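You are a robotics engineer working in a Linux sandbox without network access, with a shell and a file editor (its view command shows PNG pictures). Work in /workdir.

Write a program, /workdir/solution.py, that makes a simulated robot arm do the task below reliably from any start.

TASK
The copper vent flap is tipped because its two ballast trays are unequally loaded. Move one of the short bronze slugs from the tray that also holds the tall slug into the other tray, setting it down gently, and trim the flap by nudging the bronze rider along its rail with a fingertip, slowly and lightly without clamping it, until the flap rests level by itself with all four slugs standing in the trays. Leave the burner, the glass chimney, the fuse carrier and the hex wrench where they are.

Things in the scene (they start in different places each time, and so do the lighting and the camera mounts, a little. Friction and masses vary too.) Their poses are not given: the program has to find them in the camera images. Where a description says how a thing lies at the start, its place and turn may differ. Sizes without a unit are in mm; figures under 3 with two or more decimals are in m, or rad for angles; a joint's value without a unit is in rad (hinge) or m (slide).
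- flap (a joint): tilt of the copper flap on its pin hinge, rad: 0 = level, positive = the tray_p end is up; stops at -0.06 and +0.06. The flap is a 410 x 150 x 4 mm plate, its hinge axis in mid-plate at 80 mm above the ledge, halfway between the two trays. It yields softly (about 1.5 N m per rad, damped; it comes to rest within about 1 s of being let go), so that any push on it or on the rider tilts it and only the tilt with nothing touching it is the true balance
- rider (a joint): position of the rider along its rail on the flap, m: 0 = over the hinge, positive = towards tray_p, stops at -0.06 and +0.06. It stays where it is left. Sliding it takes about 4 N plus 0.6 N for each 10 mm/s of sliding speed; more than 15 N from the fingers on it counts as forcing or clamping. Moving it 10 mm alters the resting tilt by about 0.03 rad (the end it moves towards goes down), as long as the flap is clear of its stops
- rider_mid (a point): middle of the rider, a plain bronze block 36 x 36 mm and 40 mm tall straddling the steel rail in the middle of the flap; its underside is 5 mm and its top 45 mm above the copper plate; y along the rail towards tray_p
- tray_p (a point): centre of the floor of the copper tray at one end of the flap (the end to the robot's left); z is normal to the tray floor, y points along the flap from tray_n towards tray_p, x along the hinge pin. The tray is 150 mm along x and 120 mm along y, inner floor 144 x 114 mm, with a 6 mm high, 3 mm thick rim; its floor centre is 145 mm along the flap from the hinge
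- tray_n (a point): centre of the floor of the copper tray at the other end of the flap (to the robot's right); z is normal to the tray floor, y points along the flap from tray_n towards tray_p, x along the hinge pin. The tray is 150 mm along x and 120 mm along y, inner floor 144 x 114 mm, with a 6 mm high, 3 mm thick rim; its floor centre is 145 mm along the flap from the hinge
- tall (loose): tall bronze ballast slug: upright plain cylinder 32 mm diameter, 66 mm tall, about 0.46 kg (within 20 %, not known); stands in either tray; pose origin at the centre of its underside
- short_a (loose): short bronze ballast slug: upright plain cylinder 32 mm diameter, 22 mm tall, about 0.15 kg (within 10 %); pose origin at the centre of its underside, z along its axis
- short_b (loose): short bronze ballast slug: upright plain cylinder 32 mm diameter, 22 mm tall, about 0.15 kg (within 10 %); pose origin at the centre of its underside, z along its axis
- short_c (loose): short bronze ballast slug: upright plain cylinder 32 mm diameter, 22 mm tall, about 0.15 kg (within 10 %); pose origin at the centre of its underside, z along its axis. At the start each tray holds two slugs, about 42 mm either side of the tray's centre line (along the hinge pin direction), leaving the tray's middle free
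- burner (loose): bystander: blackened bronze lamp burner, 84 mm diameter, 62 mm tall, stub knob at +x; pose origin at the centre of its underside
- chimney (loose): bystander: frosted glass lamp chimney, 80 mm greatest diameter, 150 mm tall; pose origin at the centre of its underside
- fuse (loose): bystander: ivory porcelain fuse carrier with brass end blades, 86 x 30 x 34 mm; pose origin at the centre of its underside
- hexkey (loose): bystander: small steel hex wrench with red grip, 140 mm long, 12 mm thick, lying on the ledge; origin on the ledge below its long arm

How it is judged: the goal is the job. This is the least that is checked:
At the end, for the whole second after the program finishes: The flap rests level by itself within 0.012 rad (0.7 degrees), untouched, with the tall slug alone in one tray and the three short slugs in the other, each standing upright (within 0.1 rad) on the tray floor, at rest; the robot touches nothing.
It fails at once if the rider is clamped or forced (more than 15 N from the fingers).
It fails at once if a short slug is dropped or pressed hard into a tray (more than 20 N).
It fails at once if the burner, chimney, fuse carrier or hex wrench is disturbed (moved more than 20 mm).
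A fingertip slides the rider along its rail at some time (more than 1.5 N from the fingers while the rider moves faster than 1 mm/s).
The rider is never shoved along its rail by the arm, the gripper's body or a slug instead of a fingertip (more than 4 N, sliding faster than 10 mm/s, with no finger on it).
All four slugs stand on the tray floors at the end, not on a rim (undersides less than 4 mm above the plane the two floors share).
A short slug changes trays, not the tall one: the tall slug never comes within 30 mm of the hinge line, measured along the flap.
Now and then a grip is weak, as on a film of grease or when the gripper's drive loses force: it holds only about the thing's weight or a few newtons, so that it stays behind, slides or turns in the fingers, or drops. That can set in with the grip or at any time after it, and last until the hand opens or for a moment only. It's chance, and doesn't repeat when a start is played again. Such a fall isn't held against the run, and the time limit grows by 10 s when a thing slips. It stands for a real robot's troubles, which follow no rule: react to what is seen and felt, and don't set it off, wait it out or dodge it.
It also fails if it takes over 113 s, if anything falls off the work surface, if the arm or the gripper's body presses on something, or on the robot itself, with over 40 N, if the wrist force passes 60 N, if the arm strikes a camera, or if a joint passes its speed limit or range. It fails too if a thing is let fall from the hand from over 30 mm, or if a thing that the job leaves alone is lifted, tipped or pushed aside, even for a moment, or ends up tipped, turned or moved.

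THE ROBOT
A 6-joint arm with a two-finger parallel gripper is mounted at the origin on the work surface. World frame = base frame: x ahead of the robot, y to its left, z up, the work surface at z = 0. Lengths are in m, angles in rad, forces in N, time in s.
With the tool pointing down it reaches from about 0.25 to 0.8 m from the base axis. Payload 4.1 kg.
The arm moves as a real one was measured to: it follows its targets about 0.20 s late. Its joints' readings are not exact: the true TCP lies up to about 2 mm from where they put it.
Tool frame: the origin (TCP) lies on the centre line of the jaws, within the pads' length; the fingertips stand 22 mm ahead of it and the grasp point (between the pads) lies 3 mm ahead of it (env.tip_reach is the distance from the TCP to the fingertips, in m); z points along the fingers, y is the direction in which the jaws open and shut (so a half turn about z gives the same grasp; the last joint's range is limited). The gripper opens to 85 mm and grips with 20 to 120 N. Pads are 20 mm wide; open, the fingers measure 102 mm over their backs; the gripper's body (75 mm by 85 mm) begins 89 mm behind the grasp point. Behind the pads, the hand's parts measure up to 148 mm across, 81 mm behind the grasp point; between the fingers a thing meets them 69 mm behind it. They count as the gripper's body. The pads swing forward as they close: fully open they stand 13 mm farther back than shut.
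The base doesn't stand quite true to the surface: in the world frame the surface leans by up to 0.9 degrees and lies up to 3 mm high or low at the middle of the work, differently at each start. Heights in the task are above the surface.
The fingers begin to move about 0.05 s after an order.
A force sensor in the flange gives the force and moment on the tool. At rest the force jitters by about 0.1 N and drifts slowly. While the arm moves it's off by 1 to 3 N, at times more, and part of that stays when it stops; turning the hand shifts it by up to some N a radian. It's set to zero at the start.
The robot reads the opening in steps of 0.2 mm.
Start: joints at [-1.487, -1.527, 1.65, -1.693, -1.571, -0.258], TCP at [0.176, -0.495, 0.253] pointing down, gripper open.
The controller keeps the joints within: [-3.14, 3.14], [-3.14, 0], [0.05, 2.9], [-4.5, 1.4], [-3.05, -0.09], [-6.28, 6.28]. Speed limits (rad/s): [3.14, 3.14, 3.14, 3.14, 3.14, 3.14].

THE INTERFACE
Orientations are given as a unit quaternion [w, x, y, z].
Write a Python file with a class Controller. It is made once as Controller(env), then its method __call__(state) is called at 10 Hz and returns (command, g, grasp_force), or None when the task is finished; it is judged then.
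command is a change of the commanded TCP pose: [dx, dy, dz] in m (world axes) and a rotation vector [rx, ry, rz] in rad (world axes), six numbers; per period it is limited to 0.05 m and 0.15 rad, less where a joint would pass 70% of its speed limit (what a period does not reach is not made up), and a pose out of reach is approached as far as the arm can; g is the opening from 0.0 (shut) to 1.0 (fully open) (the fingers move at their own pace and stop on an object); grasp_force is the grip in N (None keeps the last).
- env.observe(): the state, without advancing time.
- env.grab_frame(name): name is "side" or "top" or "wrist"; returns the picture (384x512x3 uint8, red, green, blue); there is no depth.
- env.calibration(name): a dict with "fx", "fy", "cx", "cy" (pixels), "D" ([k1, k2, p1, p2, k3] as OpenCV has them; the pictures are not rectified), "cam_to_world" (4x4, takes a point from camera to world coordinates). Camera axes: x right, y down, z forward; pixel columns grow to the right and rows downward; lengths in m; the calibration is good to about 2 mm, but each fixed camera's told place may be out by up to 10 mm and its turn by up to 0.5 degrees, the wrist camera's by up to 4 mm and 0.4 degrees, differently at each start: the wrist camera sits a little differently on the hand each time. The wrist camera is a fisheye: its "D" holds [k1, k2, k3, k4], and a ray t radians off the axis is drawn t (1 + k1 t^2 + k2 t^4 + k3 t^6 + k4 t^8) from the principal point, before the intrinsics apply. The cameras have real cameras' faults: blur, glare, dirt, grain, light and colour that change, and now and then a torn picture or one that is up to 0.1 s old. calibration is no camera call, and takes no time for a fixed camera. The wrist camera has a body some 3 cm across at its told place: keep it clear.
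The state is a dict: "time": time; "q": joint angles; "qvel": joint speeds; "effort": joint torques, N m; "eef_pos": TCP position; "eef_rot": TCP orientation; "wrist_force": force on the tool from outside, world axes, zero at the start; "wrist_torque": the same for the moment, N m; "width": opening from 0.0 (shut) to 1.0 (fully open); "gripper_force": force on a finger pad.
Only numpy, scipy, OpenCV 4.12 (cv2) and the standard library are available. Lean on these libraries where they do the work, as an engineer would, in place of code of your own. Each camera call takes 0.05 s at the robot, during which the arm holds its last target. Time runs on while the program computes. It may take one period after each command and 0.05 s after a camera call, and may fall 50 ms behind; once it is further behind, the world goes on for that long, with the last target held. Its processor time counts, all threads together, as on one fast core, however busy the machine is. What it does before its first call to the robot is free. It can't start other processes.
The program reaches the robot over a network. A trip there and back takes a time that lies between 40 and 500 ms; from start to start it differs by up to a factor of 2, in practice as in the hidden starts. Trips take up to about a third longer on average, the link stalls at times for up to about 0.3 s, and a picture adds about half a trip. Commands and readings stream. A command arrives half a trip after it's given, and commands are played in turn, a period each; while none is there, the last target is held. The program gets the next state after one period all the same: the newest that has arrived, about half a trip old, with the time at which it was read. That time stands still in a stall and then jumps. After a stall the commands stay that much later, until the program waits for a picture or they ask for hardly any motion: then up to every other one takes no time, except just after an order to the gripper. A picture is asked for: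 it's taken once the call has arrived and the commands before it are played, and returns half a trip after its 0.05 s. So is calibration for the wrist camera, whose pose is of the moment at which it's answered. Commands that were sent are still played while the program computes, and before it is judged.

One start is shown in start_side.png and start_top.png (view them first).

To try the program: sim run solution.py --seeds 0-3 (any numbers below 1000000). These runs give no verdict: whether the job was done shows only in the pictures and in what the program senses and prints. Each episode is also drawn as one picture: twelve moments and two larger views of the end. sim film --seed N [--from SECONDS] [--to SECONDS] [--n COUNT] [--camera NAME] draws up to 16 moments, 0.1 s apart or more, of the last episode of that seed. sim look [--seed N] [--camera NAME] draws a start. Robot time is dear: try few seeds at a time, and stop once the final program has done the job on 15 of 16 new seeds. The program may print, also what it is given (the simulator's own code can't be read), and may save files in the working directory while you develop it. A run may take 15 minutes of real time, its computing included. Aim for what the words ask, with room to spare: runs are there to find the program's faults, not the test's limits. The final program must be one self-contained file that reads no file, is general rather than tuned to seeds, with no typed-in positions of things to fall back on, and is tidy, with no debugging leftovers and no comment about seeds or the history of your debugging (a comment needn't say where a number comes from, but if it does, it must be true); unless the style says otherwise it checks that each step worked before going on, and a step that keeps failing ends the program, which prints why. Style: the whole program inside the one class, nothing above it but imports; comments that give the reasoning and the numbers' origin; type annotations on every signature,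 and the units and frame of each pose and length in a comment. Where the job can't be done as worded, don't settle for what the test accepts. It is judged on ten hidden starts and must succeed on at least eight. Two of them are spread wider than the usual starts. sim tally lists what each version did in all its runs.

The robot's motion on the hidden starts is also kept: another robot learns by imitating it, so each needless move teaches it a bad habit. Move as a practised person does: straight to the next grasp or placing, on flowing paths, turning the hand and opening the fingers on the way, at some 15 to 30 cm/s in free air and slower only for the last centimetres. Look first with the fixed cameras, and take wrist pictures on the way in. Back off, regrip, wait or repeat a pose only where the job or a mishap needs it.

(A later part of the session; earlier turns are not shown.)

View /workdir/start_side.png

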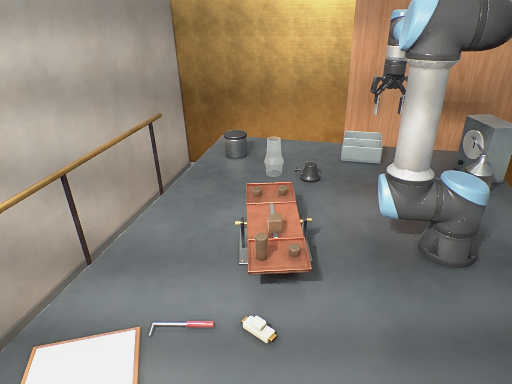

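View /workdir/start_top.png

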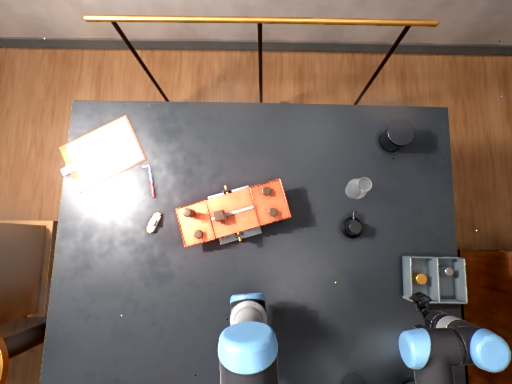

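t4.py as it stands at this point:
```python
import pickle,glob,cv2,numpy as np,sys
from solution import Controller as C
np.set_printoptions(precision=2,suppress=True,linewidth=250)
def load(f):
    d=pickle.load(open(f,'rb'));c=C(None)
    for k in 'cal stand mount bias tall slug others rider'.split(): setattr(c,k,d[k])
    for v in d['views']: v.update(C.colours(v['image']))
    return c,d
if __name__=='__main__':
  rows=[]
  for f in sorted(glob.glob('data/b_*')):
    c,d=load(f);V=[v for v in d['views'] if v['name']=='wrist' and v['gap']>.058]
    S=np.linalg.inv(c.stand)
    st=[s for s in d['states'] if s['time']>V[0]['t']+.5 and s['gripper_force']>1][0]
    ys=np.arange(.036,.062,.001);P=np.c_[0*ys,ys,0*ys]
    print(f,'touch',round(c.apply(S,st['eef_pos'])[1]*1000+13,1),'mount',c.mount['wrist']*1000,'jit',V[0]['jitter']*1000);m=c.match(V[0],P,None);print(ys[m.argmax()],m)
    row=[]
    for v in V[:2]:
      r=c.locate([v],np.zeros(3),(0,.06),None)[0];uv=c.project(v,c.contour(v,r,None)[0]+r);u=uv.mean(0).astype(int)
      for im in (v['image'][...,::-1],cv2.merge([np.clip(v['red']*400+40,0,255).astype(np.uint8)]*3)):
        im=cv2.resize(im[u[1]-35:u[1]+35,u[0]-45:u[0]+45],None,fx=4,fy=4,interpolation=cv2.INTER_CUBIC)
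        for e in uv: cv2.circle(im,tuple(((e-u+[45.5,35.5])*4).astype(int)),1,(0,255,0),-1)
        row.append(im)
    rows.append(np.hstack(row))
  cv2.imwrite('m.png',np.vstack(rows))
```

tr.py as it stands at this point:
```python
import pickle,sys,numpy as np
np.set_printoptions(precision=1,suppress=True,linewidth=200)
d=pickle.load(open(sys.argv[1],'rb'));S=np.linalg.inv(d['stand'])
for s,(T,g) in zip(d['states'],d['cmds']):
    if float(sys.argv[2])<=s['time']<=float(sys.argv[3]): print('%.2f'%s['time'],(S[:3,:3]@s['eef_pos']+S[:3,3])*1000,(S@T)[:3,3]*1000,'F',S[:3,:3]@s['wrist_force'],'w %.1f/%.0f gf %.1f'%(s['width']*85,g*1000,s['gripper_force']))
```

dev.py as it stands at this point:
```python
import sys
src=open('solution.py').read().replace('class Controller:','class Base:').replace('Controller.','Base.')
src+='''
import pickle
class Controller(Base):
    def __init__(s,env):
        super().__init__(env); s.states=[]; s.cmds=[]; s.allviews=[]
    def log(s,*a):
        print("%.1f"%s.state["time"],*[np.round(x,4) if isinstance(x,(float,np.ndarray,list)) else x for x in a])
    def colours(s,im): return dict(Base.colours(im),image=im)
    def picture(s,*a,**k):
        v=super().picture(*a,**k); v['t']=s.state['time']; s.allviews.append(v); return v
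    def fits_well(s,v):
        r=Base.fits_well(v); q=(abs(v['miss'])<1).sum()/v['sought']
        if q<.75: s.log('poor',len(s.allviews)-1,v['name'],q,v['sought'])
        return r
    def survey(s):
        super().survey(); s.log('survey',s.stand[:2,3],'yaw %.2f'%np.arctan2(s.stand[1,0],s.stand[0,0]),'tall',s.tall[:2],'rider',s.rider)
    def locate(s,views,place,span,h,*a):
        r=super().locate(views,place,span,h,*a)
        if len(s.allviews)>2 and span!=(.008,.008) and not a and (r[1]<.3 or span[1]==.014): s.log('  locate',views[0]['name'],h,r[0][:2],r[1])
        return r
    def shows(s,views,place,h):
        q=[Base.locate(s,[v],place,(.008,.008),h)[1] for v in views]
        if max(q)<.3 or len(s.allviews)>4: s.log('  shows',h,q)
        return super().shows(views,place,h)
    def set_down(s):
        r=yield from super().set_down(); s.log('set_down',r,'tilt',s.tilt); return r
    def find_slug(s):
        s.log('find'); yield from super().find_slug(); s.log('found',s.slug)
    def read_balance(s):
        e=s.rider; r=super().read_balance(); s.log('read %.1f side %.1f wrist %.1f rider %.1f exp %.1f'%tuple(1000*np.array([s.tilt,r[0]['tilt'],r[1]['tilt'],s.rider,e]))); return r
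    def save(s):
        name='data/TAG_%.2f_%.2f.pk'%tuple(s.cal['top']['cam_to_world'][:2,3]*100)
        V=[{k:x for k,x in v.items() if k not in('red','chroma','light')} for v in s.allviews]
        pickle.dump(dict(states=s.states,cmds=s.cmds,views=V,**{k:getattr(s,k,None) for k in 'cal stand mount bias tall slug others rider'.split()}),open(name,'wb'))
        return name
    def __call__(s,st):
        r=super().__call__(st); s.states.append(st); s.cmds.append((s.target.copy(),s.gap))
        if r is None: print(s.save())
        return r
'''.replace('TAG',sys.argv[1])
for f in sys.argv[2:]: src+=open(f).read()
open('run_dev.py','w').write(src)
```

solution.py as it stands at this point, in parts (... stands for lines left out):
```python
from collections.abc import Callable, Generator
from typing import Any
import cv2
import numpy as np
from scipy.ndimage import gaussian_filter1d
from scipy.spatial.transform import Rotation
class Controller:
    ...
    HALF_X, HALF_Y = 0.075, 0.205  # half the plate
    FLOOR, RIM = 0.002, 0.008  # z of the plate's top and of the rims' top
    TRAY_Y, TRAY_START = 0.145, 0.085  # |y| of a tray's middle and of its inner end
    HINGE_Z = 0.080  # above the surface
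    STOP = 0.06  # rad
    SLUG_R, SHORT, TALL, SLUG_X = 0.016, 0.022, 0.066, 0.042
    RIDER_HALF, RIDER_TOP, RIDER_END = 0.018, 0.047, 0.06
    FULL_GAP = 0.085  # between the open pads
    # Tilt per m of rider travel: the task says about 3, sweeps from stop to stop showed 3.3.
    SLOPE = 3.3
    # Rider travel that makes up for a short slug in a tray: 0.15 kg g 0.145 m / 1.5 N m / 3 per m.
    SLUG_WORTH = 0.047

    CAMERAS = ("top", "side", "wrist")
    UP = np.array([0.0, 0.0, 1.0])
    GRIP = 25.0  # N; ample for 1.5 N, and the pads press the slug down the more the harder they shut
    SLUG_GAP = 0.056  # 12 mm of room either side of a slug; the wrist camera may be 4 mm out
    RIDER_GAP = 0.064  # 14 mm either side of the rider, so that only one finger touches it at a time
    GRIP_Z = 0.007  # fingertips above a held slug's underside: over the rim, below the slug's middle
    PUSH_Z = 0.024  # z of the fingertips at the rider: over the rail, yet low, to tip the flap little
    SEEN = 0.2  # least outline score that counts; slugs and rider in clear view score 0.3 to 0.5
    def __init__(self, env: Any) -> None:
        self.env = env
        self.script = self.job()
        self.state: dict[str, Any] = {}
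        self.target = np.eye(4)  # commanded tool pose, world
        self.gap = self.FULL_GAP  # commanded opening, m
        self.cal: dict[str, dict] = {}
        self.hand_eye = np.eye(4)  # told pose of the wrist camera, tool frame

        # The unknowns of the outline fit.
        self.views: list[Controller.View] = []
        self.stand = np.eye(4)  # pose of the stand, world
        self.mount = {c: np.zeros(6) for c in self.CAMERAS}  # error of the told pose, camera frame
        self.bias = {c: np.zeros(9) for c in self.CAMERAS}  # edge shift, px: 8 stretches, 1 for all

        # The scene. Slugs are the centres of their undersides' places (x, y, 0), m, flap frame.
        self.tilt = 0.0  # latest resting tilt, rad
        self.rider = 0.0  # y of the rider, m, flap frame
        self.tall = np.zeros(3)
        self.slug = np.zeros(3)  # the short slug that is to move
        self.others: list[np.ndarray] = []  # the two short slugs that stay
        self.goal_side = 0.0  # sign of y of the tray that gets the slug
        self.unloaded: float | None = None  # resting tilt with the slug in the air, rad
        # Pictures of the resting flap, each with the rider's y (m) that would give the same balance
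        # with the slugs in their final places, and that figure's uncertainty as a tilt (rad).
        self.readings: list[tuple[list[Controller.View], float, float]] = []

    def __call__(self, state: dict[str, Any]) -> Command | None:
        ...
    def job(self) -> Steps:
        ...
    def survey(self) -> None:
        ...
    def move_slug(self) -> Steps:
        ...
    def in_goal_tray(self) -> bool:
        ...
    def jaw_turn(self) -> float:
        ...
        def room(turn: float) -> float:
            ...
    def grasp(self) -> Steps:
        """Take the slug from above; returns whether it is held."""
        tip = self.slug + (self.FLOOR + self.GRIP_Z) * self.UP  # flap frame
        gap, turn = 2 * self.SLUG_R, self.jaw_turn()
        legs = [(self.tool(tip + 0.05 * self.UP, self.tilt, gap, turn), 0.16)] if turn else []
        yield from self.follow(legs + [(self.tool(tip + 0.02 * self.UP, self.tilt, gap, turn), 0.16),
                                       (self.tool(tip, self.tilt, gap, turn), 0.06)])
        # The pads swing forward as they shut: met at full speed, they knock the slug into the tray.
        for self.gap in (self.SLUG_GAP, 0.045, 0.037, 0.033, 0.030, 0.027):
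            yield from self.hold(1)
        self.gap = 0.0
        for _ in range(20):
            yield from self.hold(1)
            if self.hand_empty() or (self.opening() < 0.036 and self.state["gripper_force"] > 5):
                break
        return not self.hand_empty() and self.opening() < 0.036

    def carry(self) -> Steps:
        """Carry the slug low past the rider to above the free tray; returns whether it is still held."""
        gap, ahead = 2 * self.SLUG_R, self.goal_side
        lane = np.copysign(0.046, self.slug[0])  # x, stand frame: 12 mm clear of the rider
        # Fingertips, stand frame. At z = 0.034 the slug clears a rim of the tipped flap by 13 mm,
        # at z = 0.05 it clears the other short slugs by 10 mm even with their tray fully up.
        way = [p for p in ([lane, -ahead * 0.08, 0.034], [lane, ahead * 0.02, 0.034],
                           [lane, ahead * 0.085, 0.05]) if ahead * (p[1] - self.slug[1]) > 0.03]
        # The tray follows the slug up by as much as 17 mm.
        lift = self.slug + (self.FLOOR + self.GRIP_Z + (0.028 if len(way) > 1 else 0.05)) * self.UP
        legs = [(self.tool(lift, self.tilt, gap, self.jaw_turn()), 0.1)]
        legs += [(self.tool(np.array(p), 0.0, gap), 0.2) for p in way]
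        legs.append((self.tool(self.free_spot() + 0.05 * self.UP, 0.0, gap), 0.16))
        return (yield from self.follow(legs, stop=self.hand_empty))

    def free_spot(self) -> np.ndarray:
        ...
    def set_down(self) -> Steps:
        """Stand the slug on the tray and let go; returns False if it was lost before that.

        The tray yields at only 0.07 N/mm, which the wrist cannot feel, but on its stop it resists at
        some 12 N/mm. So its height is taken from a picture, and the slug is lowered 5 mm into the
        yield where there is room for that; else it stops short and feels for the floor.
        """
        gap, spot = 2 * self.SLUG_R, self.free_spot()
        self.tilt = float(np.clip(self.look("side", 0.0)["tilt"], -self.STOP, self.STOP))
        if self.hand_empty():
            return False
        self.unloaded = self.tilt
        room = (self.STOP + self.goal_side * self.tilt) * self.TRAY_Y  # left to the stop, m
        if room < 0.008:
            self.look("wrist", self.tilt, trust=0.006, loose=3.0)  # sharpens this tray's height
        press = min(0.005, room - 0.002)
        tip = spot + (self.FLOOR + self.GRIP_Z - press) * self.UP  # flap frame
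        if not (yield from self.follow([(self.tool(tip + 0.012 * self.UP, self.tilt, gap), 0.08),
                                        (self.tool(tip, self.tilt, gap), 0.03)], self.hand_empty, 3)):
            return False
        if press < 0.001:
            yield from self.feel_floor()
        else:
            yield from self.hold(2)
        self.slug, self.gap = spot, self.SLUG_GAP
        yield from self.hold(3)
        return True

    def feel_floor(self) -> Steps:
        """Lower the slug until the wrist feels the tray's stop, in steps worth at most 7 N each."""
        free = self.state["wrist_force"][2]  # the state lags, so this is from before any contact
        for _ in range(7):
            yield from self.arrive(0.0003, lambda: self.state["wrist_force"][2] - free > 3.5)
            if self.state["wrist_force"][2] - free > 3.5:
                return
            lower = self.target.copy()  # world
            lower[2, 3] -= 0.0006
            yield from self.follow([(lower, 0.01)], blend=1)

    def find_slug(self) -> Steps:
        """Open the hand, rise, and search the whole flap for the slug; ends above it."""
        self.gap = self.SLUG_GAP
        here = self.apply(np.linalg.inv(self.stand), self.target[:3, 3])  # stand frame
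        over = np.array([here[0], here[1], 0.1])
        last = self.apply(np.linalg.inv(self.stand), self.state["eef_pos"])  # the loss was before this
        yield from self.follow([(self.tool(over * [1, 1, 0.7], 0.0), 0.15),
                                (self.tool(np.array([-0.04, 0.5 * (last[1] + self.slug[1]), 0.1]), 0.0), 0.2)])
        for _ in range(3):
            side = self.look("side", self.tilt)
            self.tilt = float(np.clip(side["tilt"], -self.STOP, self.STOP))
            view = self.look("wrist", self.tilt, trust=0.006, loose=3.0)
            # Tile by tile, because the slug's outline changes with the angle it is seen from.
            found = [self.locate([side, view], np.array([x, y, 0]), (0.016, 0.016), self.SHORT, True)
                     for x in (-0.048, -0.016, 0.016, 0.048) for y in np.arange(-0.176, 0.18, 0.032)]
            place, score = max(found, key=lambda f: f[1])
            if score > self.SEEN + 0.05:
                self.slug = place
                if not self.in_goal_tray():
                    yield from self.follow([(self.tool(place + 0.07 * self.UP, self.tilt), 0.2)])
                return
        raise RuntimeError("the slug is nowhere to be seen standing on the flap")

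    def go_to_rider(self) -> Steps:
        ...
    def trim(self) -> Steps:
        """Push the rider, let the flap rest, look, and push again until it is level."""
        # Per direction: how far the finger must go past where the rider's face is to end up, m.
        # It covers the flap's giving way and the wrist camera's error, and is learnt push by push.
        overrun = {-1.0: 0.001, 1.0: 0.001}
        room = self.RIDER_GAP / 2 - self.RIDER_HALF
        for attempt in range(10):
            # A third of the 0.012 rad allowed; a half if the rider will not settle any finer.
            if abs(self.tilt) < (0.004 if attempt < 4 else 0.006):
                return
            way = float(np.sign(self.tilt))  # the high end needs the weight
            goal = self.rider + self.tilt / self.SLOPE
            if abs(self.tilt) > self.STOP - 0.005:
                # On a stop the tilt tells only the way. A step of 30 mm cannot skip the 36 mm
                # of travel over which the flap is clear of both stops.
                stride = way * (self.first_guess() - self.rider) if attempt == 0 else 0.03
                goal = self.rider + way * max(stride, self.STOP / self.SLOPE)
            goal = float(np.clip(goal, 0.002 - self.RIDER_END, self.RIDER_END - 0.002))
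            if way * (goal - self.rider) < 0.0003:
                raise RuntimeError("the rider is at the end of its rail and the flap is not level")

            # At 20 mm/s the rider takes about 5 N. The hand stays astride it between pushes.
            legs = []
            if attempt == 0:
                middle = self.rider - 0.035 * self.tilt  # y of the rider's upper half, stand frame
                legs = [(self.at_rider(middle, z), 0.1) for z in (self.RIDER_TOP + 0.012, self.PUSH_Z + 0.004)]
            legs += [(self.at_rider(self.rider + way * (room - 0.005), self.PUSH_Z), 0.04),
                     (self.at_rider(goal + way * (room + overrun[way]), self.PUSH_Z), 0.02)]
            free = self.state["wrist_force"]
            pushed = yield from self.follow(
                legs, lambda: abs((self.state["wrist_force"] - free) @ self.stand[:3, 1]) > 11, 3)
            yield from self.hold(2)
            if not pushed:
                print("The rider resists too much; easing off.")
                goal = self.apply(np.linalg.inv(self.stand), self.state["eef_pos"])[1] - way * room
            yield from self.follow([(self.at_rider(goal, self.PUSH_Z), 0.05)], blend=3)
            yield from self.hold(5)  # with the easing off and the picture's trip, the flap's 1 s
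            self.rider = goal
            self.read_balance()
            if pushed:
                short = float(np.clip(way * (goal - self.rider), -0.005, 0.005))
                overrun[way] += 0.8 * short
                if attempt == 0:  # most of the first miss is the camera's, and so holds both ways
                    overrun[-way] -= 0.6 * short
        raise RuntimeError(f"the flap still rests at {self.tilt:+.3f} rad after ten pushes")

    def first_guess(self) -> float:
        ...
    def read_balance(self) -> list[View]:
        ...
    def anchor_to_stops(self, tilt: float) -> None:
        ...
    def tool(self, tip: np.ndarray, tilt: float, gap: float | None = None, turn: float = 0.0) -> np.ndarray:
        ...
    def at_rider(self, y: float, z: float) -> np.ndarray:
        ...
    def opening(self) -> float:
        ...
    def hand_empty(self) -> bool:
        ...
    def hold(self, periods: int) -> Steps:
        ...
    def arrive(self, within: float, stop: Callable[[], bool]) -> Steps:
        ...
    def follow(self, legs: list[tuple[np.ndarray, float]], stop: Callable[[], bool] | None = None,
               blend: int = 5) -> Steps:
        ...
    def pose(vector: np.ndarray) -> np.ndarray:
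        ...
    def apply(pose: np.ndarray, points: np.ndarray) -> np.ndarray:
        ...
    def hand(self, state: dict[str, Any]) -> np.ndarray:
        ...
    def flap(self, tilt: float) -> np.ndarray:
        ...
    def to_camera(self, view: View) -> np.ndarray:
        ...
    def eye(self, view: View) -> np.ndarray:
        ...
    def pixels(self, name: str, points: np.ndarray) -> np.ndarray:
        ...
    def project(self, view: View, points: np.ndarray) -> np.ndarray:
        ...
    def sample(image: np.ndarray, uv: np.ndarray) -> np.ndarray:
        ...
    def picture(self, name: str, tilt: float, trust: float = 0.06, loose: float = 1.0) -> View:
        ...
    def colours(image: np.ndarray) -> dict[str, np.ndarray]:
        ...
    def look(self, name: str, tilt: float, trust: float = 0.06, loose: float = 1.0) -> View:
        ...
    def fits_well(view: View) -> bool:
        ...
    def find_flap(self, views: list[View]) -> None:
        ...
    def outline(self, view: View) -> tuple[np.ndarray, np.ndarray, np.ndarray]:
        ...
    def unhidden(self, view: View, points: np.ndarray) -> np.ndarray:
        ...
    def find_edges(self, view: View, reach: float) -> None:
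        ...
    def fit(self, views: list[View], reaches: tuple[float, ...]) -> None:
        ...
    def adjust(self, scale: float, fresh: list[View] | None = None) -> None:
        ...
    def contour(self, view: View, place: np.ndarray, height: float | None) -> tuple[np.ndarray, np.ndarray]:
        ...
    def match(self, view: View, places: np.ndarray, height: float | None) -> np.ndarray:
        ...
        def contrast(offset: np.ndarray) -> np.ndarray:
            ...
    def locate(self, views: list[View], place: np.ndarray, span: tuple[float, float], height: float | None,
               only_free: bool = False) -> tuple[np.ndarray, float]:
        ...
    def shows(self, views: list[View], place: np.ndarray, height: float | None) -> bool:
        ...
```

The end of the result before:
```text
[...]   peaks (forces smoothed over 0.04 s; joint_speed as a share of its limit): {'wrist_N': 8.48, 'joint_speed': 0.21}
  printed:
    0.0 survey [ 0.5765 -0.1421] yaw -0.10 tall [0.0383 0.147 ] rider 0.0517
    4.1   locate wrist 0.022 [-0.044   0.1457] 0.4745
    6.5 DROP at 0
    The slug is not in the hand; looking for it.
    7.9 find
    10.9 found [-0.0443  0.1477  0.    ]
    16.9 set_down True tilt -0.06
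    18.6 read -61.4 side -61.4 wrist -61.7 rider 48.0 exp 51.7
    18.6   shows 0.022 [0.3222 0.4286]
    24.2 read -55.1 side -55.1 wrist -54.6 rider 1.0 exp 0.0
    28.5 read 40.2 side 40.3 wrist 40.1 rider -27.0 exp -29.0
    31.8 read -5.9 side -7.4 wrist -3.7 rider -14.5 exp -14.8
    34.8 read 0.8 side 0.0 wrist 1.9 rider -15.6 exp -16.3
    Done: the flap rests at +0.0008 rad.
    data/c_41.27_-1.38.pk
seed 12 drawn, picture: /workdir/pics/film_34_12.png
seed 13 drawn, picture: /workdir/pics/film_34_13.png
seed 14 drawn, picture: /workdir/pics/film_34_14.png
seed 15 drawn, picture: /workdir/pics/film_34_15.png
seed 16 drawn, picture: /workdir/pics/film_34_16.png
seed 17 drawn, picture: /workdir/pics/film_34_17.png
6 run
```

```bash
cd /workdir; cat > t5.py <<'E'
from t4 import *
rows=[]
for f in sorted(glob.glob('data/[bc]_*')):
    c,d=load(f)
    w=np.array([(s['width']*85,s['gripper_force']) for s in d['states']]); held=w[(w[:,0]>25)&(w[:,0]<32)&(w[:,1]>0)]
    print(f,'grip force',np.percentile(held[:,1],[10,50]))
    for v in d['views']:
        if not .025<v['gap']<.033 or 'miss' not in v: continue
        H=v['hand'].copy()
        if v['name']=='side':
            H[:3,3]=[s for s in d['cmds'] if 1][[s['time'] for s in d['states']].index(v['t'])-1][0][:3,3]
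        p=c.apply(np.linalg.inv(c.flap(v['tilt']))@H,np.array([0,0,.022-.0018+.007]))-[0,0,.002]
        zs=np.arange(-.014,.0061,.001);P=p+zs[:,None]*c.UP
        m=c.match(v,P,.022);print('   ',v['name'],round(zs[m.argmax()]*1000),m)
        uv=c.project(v,c.contour(v,p,.022)[0]+p);u=uv.mean(0).astype(int);k=8 if v['name']=='side' else 4;h=160//k
        im=cv2.resize(v['image'][u[1]-h:u[1]+h,u[0]-h:u[0]+h,::-1],None,fx=k,fy=k,interpolation=cv2.INTER_CUBIC)
        for e in uv: cv2.circle(im,tuple(((e-u+h+.5)*k).astype(int)),1,(0,255,0),-1)
        rows.append(im)
rows+=[rows[0]*0]*(-len(rows)%5)
cv2.imwrite('m.png',np.vstack([np.hstack(rows[i:i+5]) for i in range(0,len(rows),5)]))
E
python3 t5.py; python3 tr.py data/c_41.27*.pk 5.5 7
```

View /workdir/m.png

```text
data/b_36.62_-3.76.pk grip force [25.6 25.6]
    side -6 [0.17 0.18 0.2  0.22 0.23 0.22 0.23 0.23 0.23 0.23 0.23 0.22 0.22 0.22 0.21 0.2  0.19 0.18 0.17 0.16 0.15]
data/b_37.86_-1.45.pk grip force [24.86 24.86]
    side -2 [0.23 0.24 0.24 0.23 0.23 0.24 0.24 0.24 0.24 0.24 0.25 0.26 0.26 0.26 0.26 0.24 0.23 0.22 0.2  0.18 0.17]
data/b_40.66_-0.42.pk grip force [25.22 25.22]
    side 6 [0.16 0.16 0.15 0.14 0.14 0.13 0.13 0.14 0.15 0.17 0.19 0.2  0.21 0.23 0.23 0.24 0.25 0.26 0.27 0.28 0.28]
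    wrist 5 [0.17 0.17 0.17 0.17 0.18 0.19 0.19 0.2  0.2  0.21 0.22 0.23 0.24 0.24 0.25 0.25 0.25 0.26 0.26 0.26 0.26]
data/b_41.94_-0.44.pk grip force [25.05 25.05]
    side 1 [0.17 0.17 0.16 0.16 0.18 0.18 0.19 0.19 0.2  0.22 0.22 0.23 0.23 0.23 0.24 0.24 0.24 0.23 0.22 0.21 0.21]
    wrist 5 [0.23 0.24 0.24 0.25 0.26 0.26 0.26 0.27 0.28 0.28 0.29 0.3  0.3  0.3  0.31 0.31 0.31 0.31 0.31 0.32 0.31]
data/b_42.97_-2.88.pk grip force [24.98 24.99]
    side 3 [0.2  0.2  0.19 0.19 0.19 0.2  0.2  0.2  0.2  0.2  0.21 0.23 0.25 0.27 0.28 0.29 0.29 0.3  0.29 0.29 0.28]
    wrist 3 [0.16 0.16 0.17 0.17 0.17 0.18 0.18 0.19 0.2  0.21 0.21 0.22 0.23 0.23 0.24 0.24 0.25 0.25 0.25 0.25 0.24]
data/b_43.10_-3.17.pk grip force [25.36 25.37]
    side -6 [0.17 0.18 0.18 0.17 0.18 0.18 0.18 0.18 0.18 0.18 0.18 0.17 0.16 0.15 0.14 0.13 0.12 0.11 0.11 0.11 0.11]
data/c_38.64_0.35.pk grip force [24.69 24.82]
    side -6 [0.2  0.21 0.23 0.24 0.25 0.26 0.27 0.27 0.27 0.27 0.26 0.26 0.25 0.25 0.25 0.25 0.24 0.24 0.23 0.22 0.21]
data/c_38.74_-2.33.pk grip force [24.79 24.83]
    side -7 [0.13 0.14 0.16 0.17 0.18 0.18 0.19 0.19 0.19 0.18 0.18 0.17 0.16 0.16 0.15 0.13 0.13 0.12 0.12 0.12 0.12]
data/c_39.19_-2.75.pk grip force [24.42 24.84]
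    side 2 [0.19 0.2  0.22 0.24 0.25 0.27 0.28 0.28 0.28 0.28 0.29 0.29 0.29 0.29 0.29 0.3  0.3  0.29 0.29 0.28 0.28]
data/c_40.31_-0.24.pk grip force [24.61 24.84]
    side 3 [0.14 0.14 0.14 0.14 0.15 0.15 0.16 0.16 0.17 0.17 0.19 0.2  0.22 0.23 0.24 0.25 0.25 0.25 0.25 0.24 0.23]
data/c_41.27_-1.38.pk grip force [24.78 24.83]
    side 3 [0.2  0.2  0.18 0.19 0.2  0.21 0.22 0.22 0.22 0.23 0.23 0.24 0.25 0.26 0.26 0.26 0.27 0.27 0.27 0.27 0.26]
data/c_42.62_-1.90.pk grip force [21.68 22.04]
    side 2 [0.18 0.18 0.18 0.18 0.18 0.19 0.2  0.21 0.23 0.24 0.26 0.28 0.29 0.3  0.3  0.31 0.31 0.31 0.31 0.31 0.31]
5.55 [-44.3 147.4  42.9] [-43.5 145.9  22.4] F [-2.1 -1.9  0.9] w 56.1/56 gf 0.0
5.64 [-43.8 146.8  36. ] [-43.5 145.9  22.4] F [-0.6 -1.8  0.6] w 56.1/56 gf 0.0
5.74 [-43.6 146.4  30.1] [-43.5 145.9  22.4] F [-1.5 -1.4  0.9] w 56.1/45 gf 0.0
5.85 [-43.5 146.2  26. ] [-43.5 145.9  22.4] F [-1.8 -0.5  0.5] w 56.1/37 gf 0.0
5.92 [-43.5 146.1  24.3] [-43.5 145.9  22.4] F [-1.3 -1.6  0.8] w 56.1/33 gf 0.0
5.92 [-43.5 146.1  24.3] [-43.5 145.9  22.4] F [-1.3 -1.6  0.8] w 56.1/30 gf 0.0
6.15 [-43.5 145.9  22.6] [-43.5 145.9  22.4] F [-1.7 -1.   1.2] w 45.0/27 gf 0.0
6.25 [-43.5 145.9  22.5] [-43.5 145.9  22.4] F [-1.5 -1.   1.3] w 43.6/0 gf 0.0
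6.33 [-43.5 145.9  22.4] [-43.5 145.9  22.4] F [-1.5 -0.9  1.4] w 37.1/0 gf 0.0
6.44 [-43.5 145.9  22.4] [-43.5 145.9  22.4] F [-1.7 -1.2  1. ] w 32.5/0 gf 0.0
6.54 [-43.3 146.   22.6] [-43.5 146.   23.2] F [-3.3 -0.6  7.7] w 29.9/0 gf 21.2
6.65 [-43.3 146.   22.7] [-43.4 146.2  26.4] F [-2.2 -0.7  4.6] w 29.5/0 gf 24.9
6.74 [-43.3 146.   22.7] [-43.4 146.3  32.8] F [-2.1 -0.8  4.9] w 29.5/0 gf 24.9
6.85 [-43.3 146.   22.7] [-43.5 144.7  40.7] F [-2.4 -0.8  4.8] w 29.5/0 gf 24.9
6.95 [-43.3 146.   22.7] [-43.6 137.9  47.4] F [-1.2 -0.9 -1. ] w 31.0/0 gf 8.1
```

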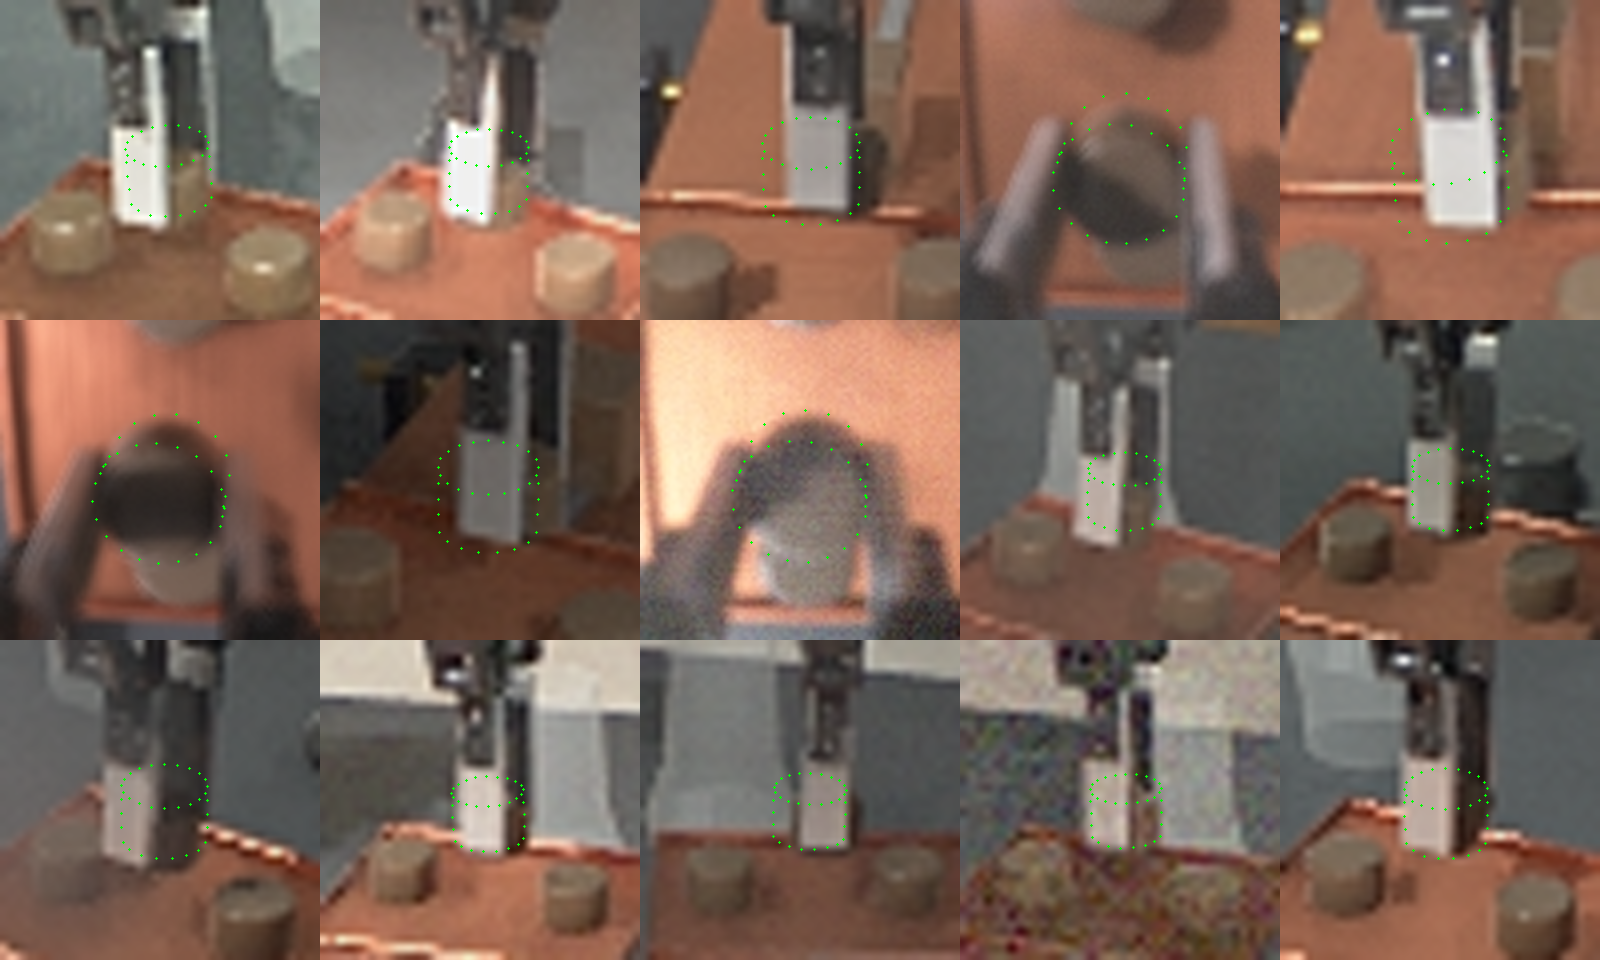

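```bash
cd /workdir; python3 - <<'E'
s=open('solution.py').read()
def rep(a,b):
    global s
    assert s.count(a)==1,(s.count(a),a); s=s.replace(a,b)
rep("""sweeps from stop to stop showed 3.3.
    SLOPE = 3.3""","""the cameras measured about 3.5.
    SLOPE = 3.5""")
rep("cannot skip the 36 mm","cannot skip the 34 mm")
rep('''        self.unloaded: float''','''        self.grips: list[tuple[float, float]] = []  # opening (m) and pad force (N) since the grasp
        self.unloaded: float''')
rep('''        return (yield from self.follow(legs, stop=self.hand_empty))
''','''        self.grips = []
        return (yield from self.follow(legs, stop=self.watch_grip))

    def watch_grip(self) -> bool:
        """Note how the grip is doing; returns whether the slug is gone."""
        self.grips.append((self.opening(), self.state["gripper_force"]))
        return self.hand_empty()

    def grip_faltered(self) -> bool:
        """A sound grip, once settled, keeps its force and its opening to within one 0.2 mm step."""
        openings, forces = np.transpose(self.grips[2:])
        return bool(forces.min() < 0.6 * self.GRIP or np.ptp(openings) > 0.0005)
''')
rep('''        some 12 N/mm. So''','''        some 10 N/mm. So''')
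rep('''        press = min(0.005, room - 0.002)
''','''        sag = 0.012 if self.grip_faltered() else 0.0  # how much lower the slug may now hang, m
        press = min(0.005, room - 0.002 - sag)
''')
rep("yield from self.feel_floor()","yield from self.feel_floor(min(0.005, room + 0.002) - press)")
a=s.index("    def feel_floor");b=s.index("    def find_slug")
s=s[:a]+'''    def feel_floor(self, depth: float) -> Steps:
        """Lower the slug by depth (m) at most, until the wrist feels the tray's stop.

        The force is known only half a second late, so it goes in steps worth some 8 N each.
        """
        free = self.state["wrist_force"][2]  # from before any contact, as the state lags

        def landed() -> bool:
            return self.state["wrist_force"][2] - free > 3.0

        for _ in range(round(depth / 0.0008)):
            yield from self.arrive(0.0003, landed)
            if landed():
                return
            lower = self.target.copy()  # world
            lower[2, 3] -= 0.0008
            yield from self.follow([(lower, 0.01)], blend=1)
        yield from self.hold(2)

'''+s[b:]
rep('''        for self.gap in (self.SLUG_GAP, 0.045, 0.037, 0.033, 0.030, 0.027):
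            yield''','''        for closing in (self.SLUG_GAP, 0.045, 0.037, 0.033, 0.030, 0.027):
            self.gap = closing
            yield''')
open('solution.py','w').write(s)
s=open('dev.py').read()
rep("'tilt',s.tilt);","'tilt',s.tilt,'grip',np.min(s.grips[2:],0),np.max(s.grips[2:],0));")
open('dev.py','w').write(s)
s=open('x_sweep.txt').read()
s=s.replace("yield from s.follow([(s.at_rider(g+w*.013,.024),.025),(s.at_rider(g,.024),.05)],blend=3)","yield from s.follow([(s.at_rider(g+w*.015,.024),.025)],blend=3); yield from s.hold(2); yield from s.follow([(s.at_rider(g,.024),.05)],blend=3)")
open('x_sweep.txt','w').write(s)
E
python3 dev.py d x_sweep.txt; sim run run_dev.py --seeds 18-27 | grep -v drawn
```

```text
seed 18: ran (37.83 s, 0.7 s of it while the program computed)
  peaks (forces smoothed over 0.04 s; joint_speed as a share of its limit): {'wrist_N': 8.32, 'joint_speed': 0.23}
  printed:
    0.0 survey [0.6007 0.0862] yaw -0.30 tall [0.044  0.1467] rider 0.0517
    5.1   locate wrist 0.022 [-0.0387  0.1383] 0.1787
    5.1 find
    8.3 found [-0.043   0.1463  0.    ]
    14.4 set_down True tilt -0.0597 grip [ 0.0295 24.8274] [ 0.0295 24.9192]
    16.1 read -59.1 side -59.1 wrist -60.8 rider 49.0 exp 51.7
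    16.1   shows 0.022 [0.3656 0.3241]
    22.1 read 10.5 side 11.0 wrist 9.7 rider 1.7 exp 0.0
    25.1 read 1.2 side 0.5 wrist 2.3 rider 3.3 exp 4.7
    25.1 CHECK both stops
    29.3 read -60.7 side -59.9 wrist -61.8 rider 26.3 exp 27.3
    34.4 read 57.0 side 56.2 wrist 58.2 rider -18.0 exp -20.7
    Done: the flap rests at +0.0570 rad.
    data/d_38.74_-3.32.pk
seed 19: ran (44.82 s, 0.82 s of it while the program computed)
  peaks (forces smoothed over 0.04 s; joint_speed as a share of its limit): {'wrist_N': 8.97, 'joint_speed': 0.22}
  printed:
    0.0 survey [ 0.5619 -0.0402] yaw -0.31 tall [0.0387 0.1497] rider 0.0523
    4.9   locate wrist 0.022 [-0.0393  0.1437] 0.4306
    The slug is not in the hand; looking for it.
    8.3 find
    11.3 found [-0.0397  0.1463  0.    ]
    17.7 set_down True tilt -0.0592 grip [ 0.0295 24.8067] [ 0.0295 24.9011]
    19.4 read -59.7 side -59.7 wrist -60.5 rider 44.3 exp 52.3
    19.4   shows 0.022 [0.356  0.4163]
    25.2 read -21.6 side -21.6 wrist -21.6 rider 2.7 exp 0.0
    28.6 read -4.4 side -5.5 wrist -2.8 rider -1.8 exp -3.5
    31.9 read -0.9 side -1.7 wrist 0.3 rider -2.4 exp -3.1
    31.9 CHECK both stops
    36.0 read -59.7 side -59.8 wrist -59.6 rider 23.2 exp 21.6
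    41.2 read 55.8 side 52.3 wrist 61.1 rider -21.1 exp -26.4
    Done: the flap rests at +0.0558 rad.
    data/d_40.61_-2.73.pk
seed 20: ran (30.74 s, 0.23 s of it while the program computed)
  peaks (forces smoothed over 0.04 s; joint_speed as a share of its limit): {'wrist_N': 9.39, 'joint_speed': 0.2}
  printed:
    0.0 survey [0.4783 0.066 ] yaw 0.02 tall [ 0.0447 -0.1413] rider 0.044
    4.1   locate wrist 0.022 [-0.0433 -0.1477] 0.4594
    11.2 set_down True tilt 0.0585 grip [ 0.0295 24.4988] [ 0.0295 24.8249]
    12.4 read -57.7 side -57.7 wrist -58.5 rider 38.0 exp 44.0
    12.4   shows 0.022 [0.4381 0.4368]
    17.6 read 0.6 side 0.5 wrist 0.8 rider 7.7 exp 7.7
    17.6 CHECK both stops
    21.9 read -58.8 side -58.2 wrist -59.8 rider 29.1 exp 31.7
    27.1 read 59.6 side 59.2 wrist 60.2 rider -14.6 exp -16.3
    Done: the flap rests at +0.0596 rad.
    data/d_40.24_1.59.pk
seed 21: ran (31.72 s, 0.23 s of it while the program computed)
  peaks (forces smoothed over 0.04 s; joint_speed as a share of its limit): {'wrist_N': 9.06, 'joint_speed': 0.19}
  printed:
    0.0 survey [0.5887 0.0012] yaw -0.29 tall [ 0.0387 -0.1397] rider 0.0433
    3.6   locate wrist 0.022 [-0.0437 -0.1413] 0.4649
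    13.7 set_down True tilt 0.0318 grip [ 0.029  16.4932] [ 0.0303 30.1652]
    14.9 read -55.0 side -55.0 wrist -55.6 rider 42.3 exp 43.3
    14.9   shows 0.022 [0.3914 0.4245]
    20.0 read -3.7 side -5.9 wrist -0.5 rider 6.1 exp 4.4
    20.0 CHECK both stops
    23.9 read -58.3 side -59.2 wrist -57.1 rider 29.1 exp 30.1
    28.7 read 60.8 side 58.6 wrist 64.1 rider -14.9 exp -17.9
    Done: the flap rests at +0.0608 rad.
    data/d_42.93_1.25.pk
seed 22: ran (34.83 s, 0.38 s of it while the program computed)
  peaks (forces smoothed over 0.04 s; joint_speed as a share of its limit): {'wrist_N': 8.0, 'joint_speed': 0.23}
  printed:
    0.0 survey [0.5973 0.0018] yaw 0.10 tall [0.0397 0.1523] rider 0.0437
    4.6   locate wrist 0.022 [-0.0417  0.1413] 0.4505
    11.5 set_down True tilt -0.0594 grip [ 0.0295 24.771 ] [ 0.0295 25.0205]
    13.2 read -61.4 side -61.4 wrist -62.1 rider 40.7 exp 43.7
    13.2   shows 0.022 [0.3884 0.4355]
    18.6 read -61.1 side -61.1 wrist -64.0 rider -1.7 exp 0.0
    22.7 read -2.4 side -3.2 wrist -1.3 rider -28.3 exp -31.7
    22.7 CHECK both stops
    26.7 read -61.0 side -60.5 wrist -61.7 rider -6.3 exp -4.3
    31.5 read 57.5 side 56.0 wrist 59.7 rider -49.7 exp -52.3
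    Done: the flap rests at +0.0575 rad.
    data/d_39.03_-2.12.pk
seed 23: ran (39.04 s, 0.43 s of it while the program computed)
  peaks (forces smoothed over 0.04 s; joint_speed as a share of its limit): {'wrist_N': 8.43, 'joint_speed': 0.22}
  printed:
    0.0 survey [ 0.5355 -0.0752] yaw -0.28 tall [0.0403 0.1493] rider 0.0537
    4.6   locate wrist 0.022 [-0.036   0.1433] 0.2894
    11.8 set_down True tilt -0.0597 grip [ 0.0295 24.6849] [ 0.0297 24.8194]
    13.6 read -60.8 side -60.8 wrist -61.5 rider 54.7 exp 53.7
    13.6   shows 0.022 [0.3578 0.3989]
    20.0 read -20.2 side -20.9 wrist -19.2 rider -0.7 exp 0.0
    23.1 read -5.6 side -6.2 wrist -4.6 rider -5.1 exp -6.4
    26.2 read -2.4 side -2.8 wrist -1.7 rider -6.7 exp -6.7
    26.2 CHECK both stops
    30.4 read -60.3 side -60.6 wrist -60.0 rider 16.3 exp 17.3
    35.4 read 58.8 side 57.5 wrist 60.8 rider -29.0 exp -30.7
    Done: the flap rests at +0.0588 rad.
    data/d_39.67_-0.18.pk
seed 24: ran (6.56 s, 0.21 s of it while the program computed)
  peaks (forces smoothed over 0.04 s; joint_speed as a share of its limit): {'wrist_N': 0.72, 'joint_speed': 0.2}
  printed:
    0.0 survey [0.4714 0.0616] yaw 0.00 tall [ 0.0383 -0.137 ] rider 0.048
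    3.7 poor 2 wrist 0.4328 238
    3.7 poor 3 wrist 0.4346 237
    3.7 poor 4 wrist 0.4388 237
    3.7 poor 5 wrist 0.4388 237
    Gave up: the wrist camera does not show the flap's outline
    data/d_38.97_-0.51.pk
seed 25: ran (39.17 s, 0.33 s of it while the program computed)
  peaks (forces smoothed over 0.04 s; joint_speed as a share of its limit): {'wrist_N': 8.01, 'joint_speed': 0.17}
  printed:
    0.0 survey [ 0.5559 -0.1064] yaw -0.09 tall [ 0.042  -0.1433] rider 0.0583
    3.4   locate wrist 0.022 [-0.0393 -0.1474] 0.4595
    12.5 set_down True tilt -0.0593 grip [ 0.0295 24.6211] [ 0.0297 24.8337]
    13.8 read -59.9 side -59.9 wrist -60.3 rider 50.7 exp 58.3
    13.8   shows 0.022 [0.4454 0.4147]
    20.4 read -39.6 side -38.7 wrist -41.0 rider -10.6 exp -13.3
    23.9 read -6.9 side -6.4 wrist -7.6 rider -20.3 exp -21.9
    27.0 read -1.1 side -0.7 wrist -1.6 rider -21.9 exp -22.2
    27.0 CHECK both stops
    30.9 read -60.0 side -60.2 wrist -59.8 rider 2.4 exp 2.1
    35.9 read 60.7 side 60.4 wrist 61.0 rider -41.6 exp -45.9
    Done: the flap rests at +0.0607 rad.
    data/d_40.18_-2.20.pk
seed 26: ran (36.88 s, 0.29 s of it while the program computed)
  peaks (forces smoothed over 0.04 s; joint_speed as a share of its limit): {'wrist_N': 8.46, 'joint_speed': 0.25}
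  printed:
    0.0 survey [ 0.5011 -0.0905] yaw 0.14 tall [0.0433 0.1473] rider 0.0577
    4.1   locate wrist 0.022 [-0.04    0.1427] 0.3912
    10.8 set_down True tilt -0.06 grip [ 0.0293 24.6617] [ 0.0295 24.9146]
    12.5 read -60.8 side -60.8 wrist -61.5 rider 51.3 exp 57.7
    12.5   shows 0.022 [0.298  0.2955]
    18.4 read -45.3 side -44.2 wrist -46.9 rider 1.3 exp 0.0
    21.8 read -4.2 side -4.1 wrist -4.4 rider -10.3 exp -11.6
    24.8 read -0.2 side -0.1 wrist -0.3 rider -11.5 exp -11.5
    24.8 CHECK both stops
    28.7 read -60.7 side -60.3 wrist -61.3 rider 11.5 exp 12.5
    33.7 read 59.0 side 58.3 wrist 60.1 rider -31.8 exp -35.5
    Done: the flap rests at +0.0590 rad.
    data/d_41.70_0.66.pk
seed 27: ran (40.52 s, 0.38 s of it while the program computed)
  peaks (forces smoothed over 0.04 s; joint_speed as a share of its limit): {'wrist_N': 7.94, 'joint_speed': 0.25}
  printed:
    0.0 survey [0.5196 0.035 ] yaw -0.13 tall [0.0433 0.1497] rider 0.0443
    5.1   locate wrist 0.022 [-0.0433  0.1417] 0.426
    12.2 set_down True tilt -0.06 grip [ 0.0297 24.5218] [ 0.0297 24.8312]
    13.9 read -59.1 side -59.1 wrist -60.2 rider 41.7 exp 44.3
    13.9   shows 0.022 [0.3569 0.3972]
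    19.6 read -60.1 side -60.1 wrist -64.3 rider -3.3 exp 0.0
    24.1 read -8.6 side -7.8 wrist -9.8 rider -30.7 exp -33.3
    27.2 read -1.3 side -1.2 wrist -1.5 rider -32.8 exp -33.1
    27.2 CHECK both stops
    31.5 read -59.8 side -59.8 wrist -59.8 rider -11.5 exp -8.8
    36.8 read 58.4 side 57.2 wrist 60.2 rider -55.8 exp -56.8
    Done: the flap rests at +0.0584 rad.
    data/d_38.17_-0.61.pk
10 run
```

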